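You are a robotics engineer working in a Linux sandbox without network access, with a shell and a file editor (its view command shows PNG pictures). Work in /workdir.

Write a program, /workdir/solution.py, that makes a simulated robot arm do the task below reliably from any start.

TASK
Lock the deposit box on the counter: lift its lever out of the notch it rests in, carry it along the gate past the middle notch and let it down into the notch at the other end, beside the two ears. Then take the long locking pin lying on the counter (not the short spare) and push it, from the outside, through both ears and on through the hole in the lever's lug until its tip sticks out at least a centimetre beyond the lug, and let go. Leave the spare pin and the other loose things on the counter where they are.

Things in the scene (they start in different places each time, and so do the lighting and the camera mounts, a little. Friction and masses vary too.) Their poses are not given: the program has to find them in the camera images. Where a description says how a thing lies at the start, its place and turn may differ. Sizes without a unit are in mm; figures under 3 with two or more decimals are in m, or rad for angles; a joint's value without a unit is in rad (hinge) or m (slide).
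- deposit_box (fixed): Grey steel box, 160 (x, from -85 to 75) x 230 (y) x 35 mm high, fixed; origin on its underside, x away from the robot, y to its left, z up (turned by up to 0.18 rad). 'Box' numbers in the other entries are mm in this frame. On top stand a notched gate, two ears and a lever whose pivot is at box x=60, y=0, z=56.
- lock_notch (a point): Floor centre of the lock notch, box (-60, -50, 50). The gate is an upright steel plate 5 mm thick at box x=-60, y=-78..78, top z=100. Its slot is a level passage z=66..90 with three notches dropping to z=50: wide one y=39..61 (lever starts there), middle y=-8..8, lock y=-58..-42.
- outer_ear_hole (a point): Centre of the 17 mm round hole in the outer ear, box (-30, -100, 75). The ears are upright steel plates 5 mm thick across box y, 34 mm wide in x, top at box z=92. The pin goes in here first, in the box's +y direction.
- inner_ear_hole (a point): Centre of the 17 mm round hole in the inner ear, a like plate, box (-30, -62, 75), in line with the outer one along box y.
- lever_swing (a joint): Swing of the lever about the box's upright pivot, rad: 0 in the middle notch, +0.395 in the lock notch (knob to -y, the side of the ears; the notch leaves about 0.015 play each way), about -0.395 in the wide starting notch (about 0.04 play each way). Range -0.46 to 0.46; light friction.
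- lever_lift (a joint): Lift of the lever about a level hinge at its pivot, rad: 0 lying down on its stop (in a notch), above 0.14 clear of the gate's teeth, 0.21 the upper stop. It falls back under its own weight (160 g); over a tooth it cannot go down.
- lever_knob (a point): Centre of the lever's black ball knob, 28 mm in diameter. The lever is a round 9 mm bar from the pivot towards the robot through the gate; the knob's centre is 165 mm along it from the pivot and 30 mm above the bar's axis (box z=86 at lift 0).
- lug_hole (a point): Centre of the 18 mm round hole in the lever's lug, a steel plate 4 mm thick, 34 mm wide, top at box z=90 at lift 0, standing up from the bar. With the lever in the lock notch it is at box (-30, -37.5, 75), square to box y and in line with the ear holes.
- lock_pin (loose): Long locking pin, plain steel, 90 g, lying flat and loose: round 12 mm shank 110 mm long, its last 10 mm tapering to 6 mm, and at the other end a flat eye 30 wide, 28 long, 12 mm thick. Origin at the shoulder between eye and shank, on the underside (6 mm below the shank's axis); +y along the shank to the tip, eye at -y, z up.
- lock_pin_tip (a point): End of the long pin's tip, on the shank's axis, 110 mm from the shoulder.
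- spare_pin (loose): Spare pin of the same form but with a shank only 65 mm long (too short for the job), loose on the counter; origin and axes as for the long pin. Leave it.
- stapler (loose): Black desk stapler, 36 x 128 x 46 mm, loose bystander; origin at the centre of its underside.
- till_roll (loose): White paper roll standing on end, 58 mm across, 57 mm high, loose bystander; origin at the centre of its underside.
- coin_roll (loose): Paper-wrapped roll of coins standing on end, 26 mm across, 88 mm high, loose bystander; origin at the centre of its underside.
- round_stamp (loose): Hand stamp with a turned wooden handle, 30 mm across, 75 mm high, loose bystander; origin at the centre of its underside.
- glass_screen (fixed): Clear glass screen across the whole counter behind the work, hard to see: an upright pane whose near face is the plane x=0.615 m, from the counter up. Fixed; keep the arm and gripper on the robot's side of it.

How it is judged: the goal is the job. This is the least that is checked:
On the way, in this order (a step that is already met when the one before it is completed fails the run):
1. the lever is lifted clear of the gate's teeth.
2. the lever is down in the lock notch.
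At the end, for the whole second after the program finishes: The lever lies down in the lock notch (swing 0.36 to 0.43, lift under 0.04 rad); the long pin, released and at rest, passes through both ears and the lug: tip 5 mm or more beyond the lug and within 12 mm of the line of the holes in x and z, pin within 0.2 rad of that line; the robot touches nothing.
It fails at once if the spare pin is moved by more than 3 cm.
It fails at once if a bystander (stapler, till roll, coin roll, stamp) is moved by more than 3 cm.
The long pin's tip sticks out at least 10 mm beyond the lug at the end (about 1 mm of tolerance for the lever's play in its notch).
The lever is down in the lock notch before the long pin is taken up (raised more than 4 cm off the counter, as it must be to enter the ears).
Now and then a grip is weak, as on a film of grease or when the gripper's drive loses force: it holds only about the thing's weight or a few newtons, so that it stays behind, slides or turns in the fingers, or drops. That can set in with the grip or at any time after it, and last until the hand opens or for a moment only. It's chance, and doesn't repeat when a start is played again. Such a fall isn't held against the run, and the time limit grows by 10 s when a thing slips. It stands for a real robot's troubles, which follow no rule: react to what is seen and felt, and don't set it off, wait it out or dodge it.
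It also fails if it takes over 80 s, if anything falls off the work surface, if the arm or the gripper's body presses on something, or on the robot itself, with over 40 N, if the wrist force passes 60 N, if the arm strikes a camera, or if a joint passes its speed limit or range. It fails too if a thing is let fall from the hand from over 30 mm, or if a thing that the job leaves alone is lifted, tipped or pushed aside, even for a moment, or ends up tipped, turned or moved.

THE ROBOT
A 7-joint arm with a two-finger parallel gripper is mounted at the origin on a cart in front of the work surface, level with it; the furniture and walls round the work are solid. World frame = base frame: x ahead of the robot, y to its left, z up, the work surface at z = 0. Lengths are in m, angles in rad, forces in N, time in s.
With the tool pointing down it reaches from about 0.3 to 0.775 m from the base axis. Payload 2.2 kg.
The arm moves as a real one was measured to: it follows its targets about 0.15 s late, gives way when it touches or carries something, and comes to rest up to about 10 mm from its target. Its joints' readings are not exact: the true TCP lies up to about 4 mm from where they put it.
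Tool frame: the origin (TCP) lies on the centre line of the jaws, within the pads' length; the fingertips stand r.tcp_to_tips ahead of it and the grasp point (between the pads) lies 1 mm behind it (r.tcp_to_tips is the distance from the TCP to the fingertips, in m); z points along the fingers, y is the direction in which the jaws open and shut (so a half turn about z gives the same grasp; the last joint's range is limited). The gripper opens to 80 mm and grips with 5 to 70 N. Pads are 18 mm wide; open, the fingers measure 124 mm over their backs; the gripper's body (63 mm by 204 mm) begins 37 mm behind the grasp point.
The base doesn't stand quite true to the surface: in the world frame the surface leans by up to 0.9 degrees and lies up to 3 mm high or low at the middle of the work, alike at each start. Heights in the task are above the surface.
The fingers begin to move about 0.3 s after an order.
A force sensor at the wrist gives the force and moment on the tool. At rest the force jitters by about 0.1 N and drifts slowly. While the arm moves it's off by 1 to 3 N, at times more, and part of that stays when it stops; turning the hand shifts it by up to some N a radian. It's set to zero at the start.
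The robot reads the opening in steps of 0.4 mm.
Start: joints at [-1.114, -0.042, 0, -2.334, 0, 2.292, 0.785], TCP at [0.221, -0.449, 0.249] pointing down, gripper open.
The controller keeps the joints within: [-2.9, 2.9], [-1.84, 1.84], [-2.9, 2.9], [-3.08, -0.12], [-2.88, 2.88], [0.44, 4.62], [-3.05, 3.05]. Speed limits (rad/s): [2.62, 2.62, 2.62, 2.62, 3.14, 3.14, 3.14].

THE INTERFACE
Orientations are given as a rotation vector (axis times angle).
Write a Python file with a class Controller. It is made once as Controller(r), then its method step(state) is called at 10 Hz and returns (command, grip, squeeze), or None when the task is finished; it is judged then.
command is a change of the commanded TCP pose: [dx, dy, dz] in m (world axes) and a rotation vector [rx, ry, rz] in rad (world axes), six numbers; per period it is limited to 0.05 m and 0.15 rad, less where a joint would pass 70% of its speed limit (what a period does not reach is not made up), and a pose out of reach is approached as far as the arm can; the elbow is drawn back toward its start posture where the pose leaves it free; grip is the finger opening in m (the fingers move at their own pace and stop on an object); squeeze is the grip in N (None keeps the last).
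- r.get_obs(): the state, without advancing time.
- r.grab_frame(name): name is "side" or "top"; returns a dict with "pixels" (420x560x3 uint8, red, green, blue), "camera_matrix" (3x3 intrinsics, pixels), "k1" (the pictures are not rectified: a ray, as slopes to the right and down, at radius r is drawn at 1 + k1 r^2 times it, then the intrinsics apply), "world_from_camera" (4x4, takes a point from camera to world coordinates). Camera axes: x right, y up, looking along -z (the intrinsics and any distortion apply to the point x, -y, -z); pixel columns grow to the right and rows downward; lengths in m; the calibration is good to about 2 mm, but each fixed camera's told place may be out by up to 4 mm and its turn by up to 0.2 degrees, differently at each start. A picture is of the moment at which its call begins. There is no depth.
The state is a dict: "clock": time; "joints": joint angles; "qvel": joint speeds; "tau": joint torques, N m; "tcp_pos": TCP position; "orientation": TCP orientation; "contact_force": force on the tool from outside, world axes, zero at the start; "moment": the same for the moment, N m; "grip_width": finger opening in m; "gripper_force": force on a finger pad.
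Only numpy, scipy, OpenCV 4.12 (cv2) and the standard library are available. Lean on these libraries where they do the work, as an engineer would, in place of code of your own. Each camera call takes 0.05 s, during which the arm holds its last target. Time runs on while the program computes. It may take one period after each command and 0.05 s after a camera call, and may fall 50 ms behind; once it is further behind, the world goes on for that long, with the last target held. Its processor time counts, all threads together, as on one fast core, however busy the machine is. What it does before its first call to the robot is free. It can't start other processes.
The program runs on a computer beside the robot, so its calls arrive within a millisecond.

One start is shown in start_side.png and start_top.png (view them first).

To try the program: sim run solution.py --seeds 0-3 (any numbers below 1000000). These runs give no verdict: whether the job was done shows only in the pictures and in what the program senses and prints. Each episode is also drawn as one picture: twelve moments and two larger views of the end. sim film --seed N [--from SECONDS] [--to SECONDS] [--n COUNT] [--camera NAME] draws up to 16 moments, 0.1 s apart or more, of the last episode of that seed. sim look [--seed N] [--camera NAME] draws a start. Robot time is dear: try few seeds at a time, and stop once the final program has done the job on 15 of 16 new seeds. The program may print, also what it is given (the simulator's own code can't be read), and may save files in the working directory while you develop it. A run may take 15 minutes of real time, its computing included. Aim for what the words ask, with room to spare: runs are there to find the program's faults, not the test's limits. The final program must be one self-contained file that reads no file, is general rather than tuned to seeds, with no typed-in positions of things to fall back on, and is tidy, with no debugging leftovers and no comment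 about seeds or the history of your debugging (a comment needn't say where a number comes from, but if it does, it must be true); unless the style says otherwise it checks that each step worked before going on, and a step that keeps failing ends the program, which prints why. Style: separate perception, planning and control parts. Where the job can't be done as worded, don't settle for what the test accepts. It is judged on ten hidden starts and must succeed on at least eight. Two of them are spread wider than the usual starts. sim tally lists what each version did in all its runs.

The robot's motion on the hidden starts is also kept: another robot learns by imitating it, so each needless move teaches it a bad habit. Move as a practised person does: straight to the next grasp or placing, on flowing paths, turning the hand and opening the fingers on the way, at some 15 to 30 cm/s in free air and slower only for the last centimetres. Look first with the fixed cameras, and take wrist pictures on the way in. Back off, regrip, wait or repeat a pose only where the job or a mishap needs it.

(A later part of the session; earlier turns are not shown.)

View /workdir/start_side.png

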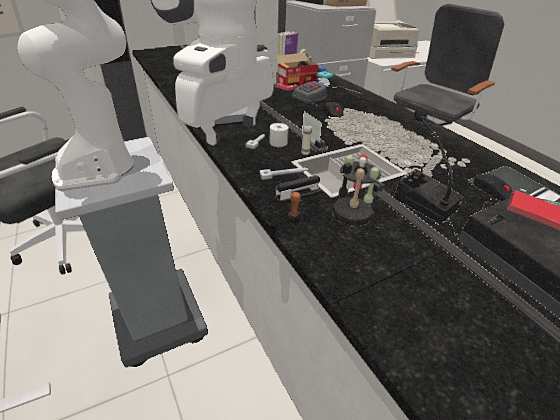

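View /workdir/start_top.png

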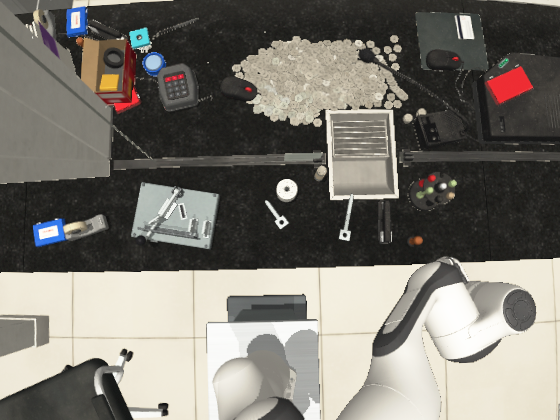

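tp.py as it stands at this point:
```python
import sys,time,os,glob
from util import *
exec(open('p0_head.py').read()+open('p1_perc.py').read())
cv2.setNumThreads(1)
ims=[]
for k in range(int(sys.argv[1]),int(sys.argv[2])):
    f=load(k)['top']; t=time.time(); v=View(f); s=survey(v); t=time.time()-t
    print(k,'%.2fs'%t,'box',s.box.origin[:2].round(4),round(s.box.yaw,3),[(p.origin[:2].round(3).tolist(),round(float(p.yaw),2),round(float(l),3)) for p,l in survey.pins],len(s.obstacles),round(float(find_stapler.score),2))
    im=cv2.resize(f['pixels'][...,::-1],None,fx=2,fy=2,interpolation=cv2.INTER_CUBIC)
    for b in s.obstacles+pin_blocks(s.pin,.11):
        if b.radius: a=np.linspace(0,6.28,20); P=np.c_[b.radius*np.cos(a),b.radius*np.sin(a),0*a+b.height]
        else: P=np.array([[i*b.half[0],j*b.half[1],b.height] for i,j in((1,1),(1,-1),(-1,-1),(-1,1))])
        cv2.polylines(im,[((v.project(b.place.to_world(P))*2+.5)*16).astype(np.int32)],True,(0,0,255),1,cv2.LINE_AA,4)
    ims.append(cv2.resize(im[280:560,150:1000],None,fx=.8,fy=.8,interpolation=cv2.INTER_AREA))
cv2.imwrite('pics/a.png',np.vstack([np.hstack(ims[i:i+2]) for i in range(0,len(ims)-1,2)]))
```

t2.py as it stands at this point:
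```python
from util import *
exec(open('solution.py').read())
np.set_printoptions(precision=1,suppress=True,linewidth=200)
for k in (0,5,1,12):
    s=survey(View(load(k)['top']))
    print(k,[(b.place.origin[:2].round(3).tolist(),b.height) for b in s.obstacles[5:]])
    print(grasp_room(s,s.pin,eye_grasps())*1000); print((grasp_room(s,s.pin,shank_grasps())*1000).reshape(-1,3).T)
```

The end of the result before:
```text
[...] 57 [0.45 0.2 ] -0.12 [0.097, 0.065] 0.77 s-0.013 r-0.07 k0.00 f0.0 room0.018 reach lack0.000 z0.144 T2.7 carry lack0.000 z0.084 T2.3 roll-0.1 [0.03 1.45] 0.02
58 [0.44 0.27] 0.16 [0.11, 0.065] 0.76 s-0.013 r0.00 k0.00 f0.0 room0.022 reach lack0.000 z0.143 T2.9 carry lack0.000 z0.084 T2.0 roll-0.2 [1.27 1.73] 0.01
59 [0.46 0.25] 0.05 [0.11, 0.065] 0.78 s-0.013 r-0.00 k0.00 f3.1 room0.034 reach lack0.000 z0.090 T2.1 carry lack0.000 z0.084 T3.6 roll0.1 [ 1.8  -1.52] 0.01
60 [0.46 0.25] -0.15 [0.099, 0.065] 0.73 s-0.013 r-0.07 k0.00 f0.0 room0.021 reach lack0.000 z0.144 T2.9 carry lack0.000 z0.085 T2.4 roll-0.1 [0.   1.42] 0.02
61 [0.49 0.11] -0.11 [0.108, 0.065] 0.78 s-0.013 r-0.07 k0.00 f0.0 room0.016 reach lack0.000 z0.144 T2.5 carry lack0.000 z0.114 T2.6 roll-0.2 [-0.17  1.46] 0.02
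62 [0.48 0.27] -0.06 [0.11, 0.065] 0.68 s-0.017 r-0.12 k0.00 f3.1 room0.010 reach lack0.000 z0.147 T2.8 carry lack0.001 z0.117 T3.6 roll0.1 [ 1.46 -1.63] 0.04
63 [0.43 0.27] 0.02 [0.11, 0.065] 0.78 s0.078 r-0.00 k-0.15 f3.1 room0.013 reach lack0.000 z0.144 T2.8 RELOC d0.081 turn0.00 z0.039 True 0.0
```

```bash
cd /workdir; sed -i 's/for k in range(int(sys.argv\[1\]),int(sys.argv\[2\])):/for k in map(int,sys.argv[1:]):/; s/fx=.8,fy=.8/fx=1,fy=1/' tp.py; python3 tp.py 20 19 18 23 44 45 50 51 54 62 43 55 >/dev/null; sed -i 's/for k in (0,5,1,12)/for k in (20,19)/' t2.py; python3 t2.py
```

View /workdir/pics/a.png

```text
20 [([0.326, -0.14], 0.012), ([0.366, -0.116], 0.012), ([0.558, -0.062], 0.057), ([0.432, 0.458], 0.057), ([0.408, -0.406], 0.075), ([0.434, -0.044], 0.088), ([0.52, -0.544], 0.088), ([0.5, -0.474], 0.088), ([0.512, -0.514], 0.088), ([0.484, -0.534], 0.088), ([0.424, 0.502], 0.088), ([0.302, -0.512], 0.088), ([0.6, -0.088], 0.088), ([0.488, -0.446], 0.088), ([0.388, -0.32], 0.046)]
[-18.8 -18.7 -17.4 -18.  -17.9 -16.7 -21.6 -21.6 -21.6 -17.3 -17.2 -16.1 -23.7 -23.7 -22.6]
[[-17.9 -17.9 -17.9 -13.1 -15.6 -18.1 -20.6 -23.1 -25.7 -17.9 -17.9 -17.9 -17.4 -13.4 -15.9 -18.4 -20.9 -23.4 -17.9 -17.9 -11.9 -13.  -15.5 -18.  -20.5 -23.  -25.5 -17.9 -17.9 -17.9 -17.9 -17.9
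  -15.7 -13.8 -16.3 -18.8 -17.3 -10.9  -9.3 -10.5 -13.  -15.6 -18.1 -20.6 -23.1]
 [ -5.4  -7.8  -4.9  -6.9  -8.8 -11.3 -13.8 -16.3 -18.8  -9.   -8.6  -5.5  -8.1  -6.   -8.5 -11.  -13.5 -16.   -7.2  -6.7  -7.9  -6.8 -10.6 -11.9 -14.4 -16.9 -19.4  -4.7  -4.2 -10.8  -7.6  -5.7
   -6.   -6.   -8.5 -11.   -7.3  -7.3 -10.4  -8.1  -7.7 -10.2 -12.7 -15.2 -17.7]
 [-24.2 -26.8 -21.7 -24.3 -26.8 -29.3 -31.8 -34.3 -36.8 -22.8 -21.6 -24.1 -21.2 -23.7 -26.3 -28.8 -31.3 -33.8 -23.7 -19.6 -22.1 -24.6 -27.1 -29.7 -32.2 -34.7 -37.2 -23.6 -21.8 -18.1 -22.6 -21.3
  -20.7 -23.2 -25.7 -28.2 -17.7 -17.4 -19.9 -22.4 -24.9 -27.4 -29.9 -32.4 -34.9]]
19 [([0.417, -0.075], 0.012), ([0.463, -0.07], 0.012), ([0.554, -0.054], 0.057), ([0.436, 0.456], 0.057), ([0.386, -0.478], 0.075), ([0.548, -0.172], 0.088), ([0.49, -0.38], 0.088), ([0.516, -0.522], 0.088), ([0.522, -0.552], 0.088), ([0.504, -0.484], 0.088), ([0.306, -0.534], 0.088), ([0.488, -0.544], 0.088), ([0.412, -0.39], 0.046)]
[ -7.3  -9.6  -4.2  -8.4 -12.2  -4.8  -5.6  -7.2  -3.   -8.  -11.   -4.6  -4.5  -5.8  -2.1]
[[ -8.6  -7.6  -1.3   5.5  12.4  19.4  26.3  33.3  40.3 -11.4  -7.1  -8.9  -9.4  -2.7   4.3  11.3  18.3  25.2   1.    7.3  13.5  20.   26.7  33.4  40.3  47.2  54.  -11.7  -6.   -8.9  -6.7  -3.6
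   -3.9   0.3   6.2  12.6  12.5  19.   25.7  32.5  39.1  45.2  51.6  54.3  52.2]
 [ -9.6  -8.4  -1.7   5.3  12.2  19.2  26.2  33.2  40.2  -8.8  -5.2  -5.6  -5.2  -0.1   6.2  12.9  19.7  26.6  -1.1   5.9  12.9  19.9  26.9  33.9  40.8  47.5  54.3  -8.9  -3.7  -4.3  -2.    0.8
    1.4   5.   10.1  16.1  13.5  19.5  25.9  32.4  39.1  45.8  52.3  54.3  52.2]
 [ -5.3  -4.7   0.3   6.5  13.2  20.   26.8  33.7  40.7  -7.9  -5.9  -8.1  -9.5  -3.1   3.8  10.7  17.7  24.7  -0.2   6.1  12.7  19.5  26.4  33.3  40.2  47.1  48.2  -7.9  -5.4 -10.   -9.   -6.
   -7.7  -2.7   3.8  10.5  12.4  19.2  26.1  32.1  38.3  44.7  47.4  47.3  47.1]]
```

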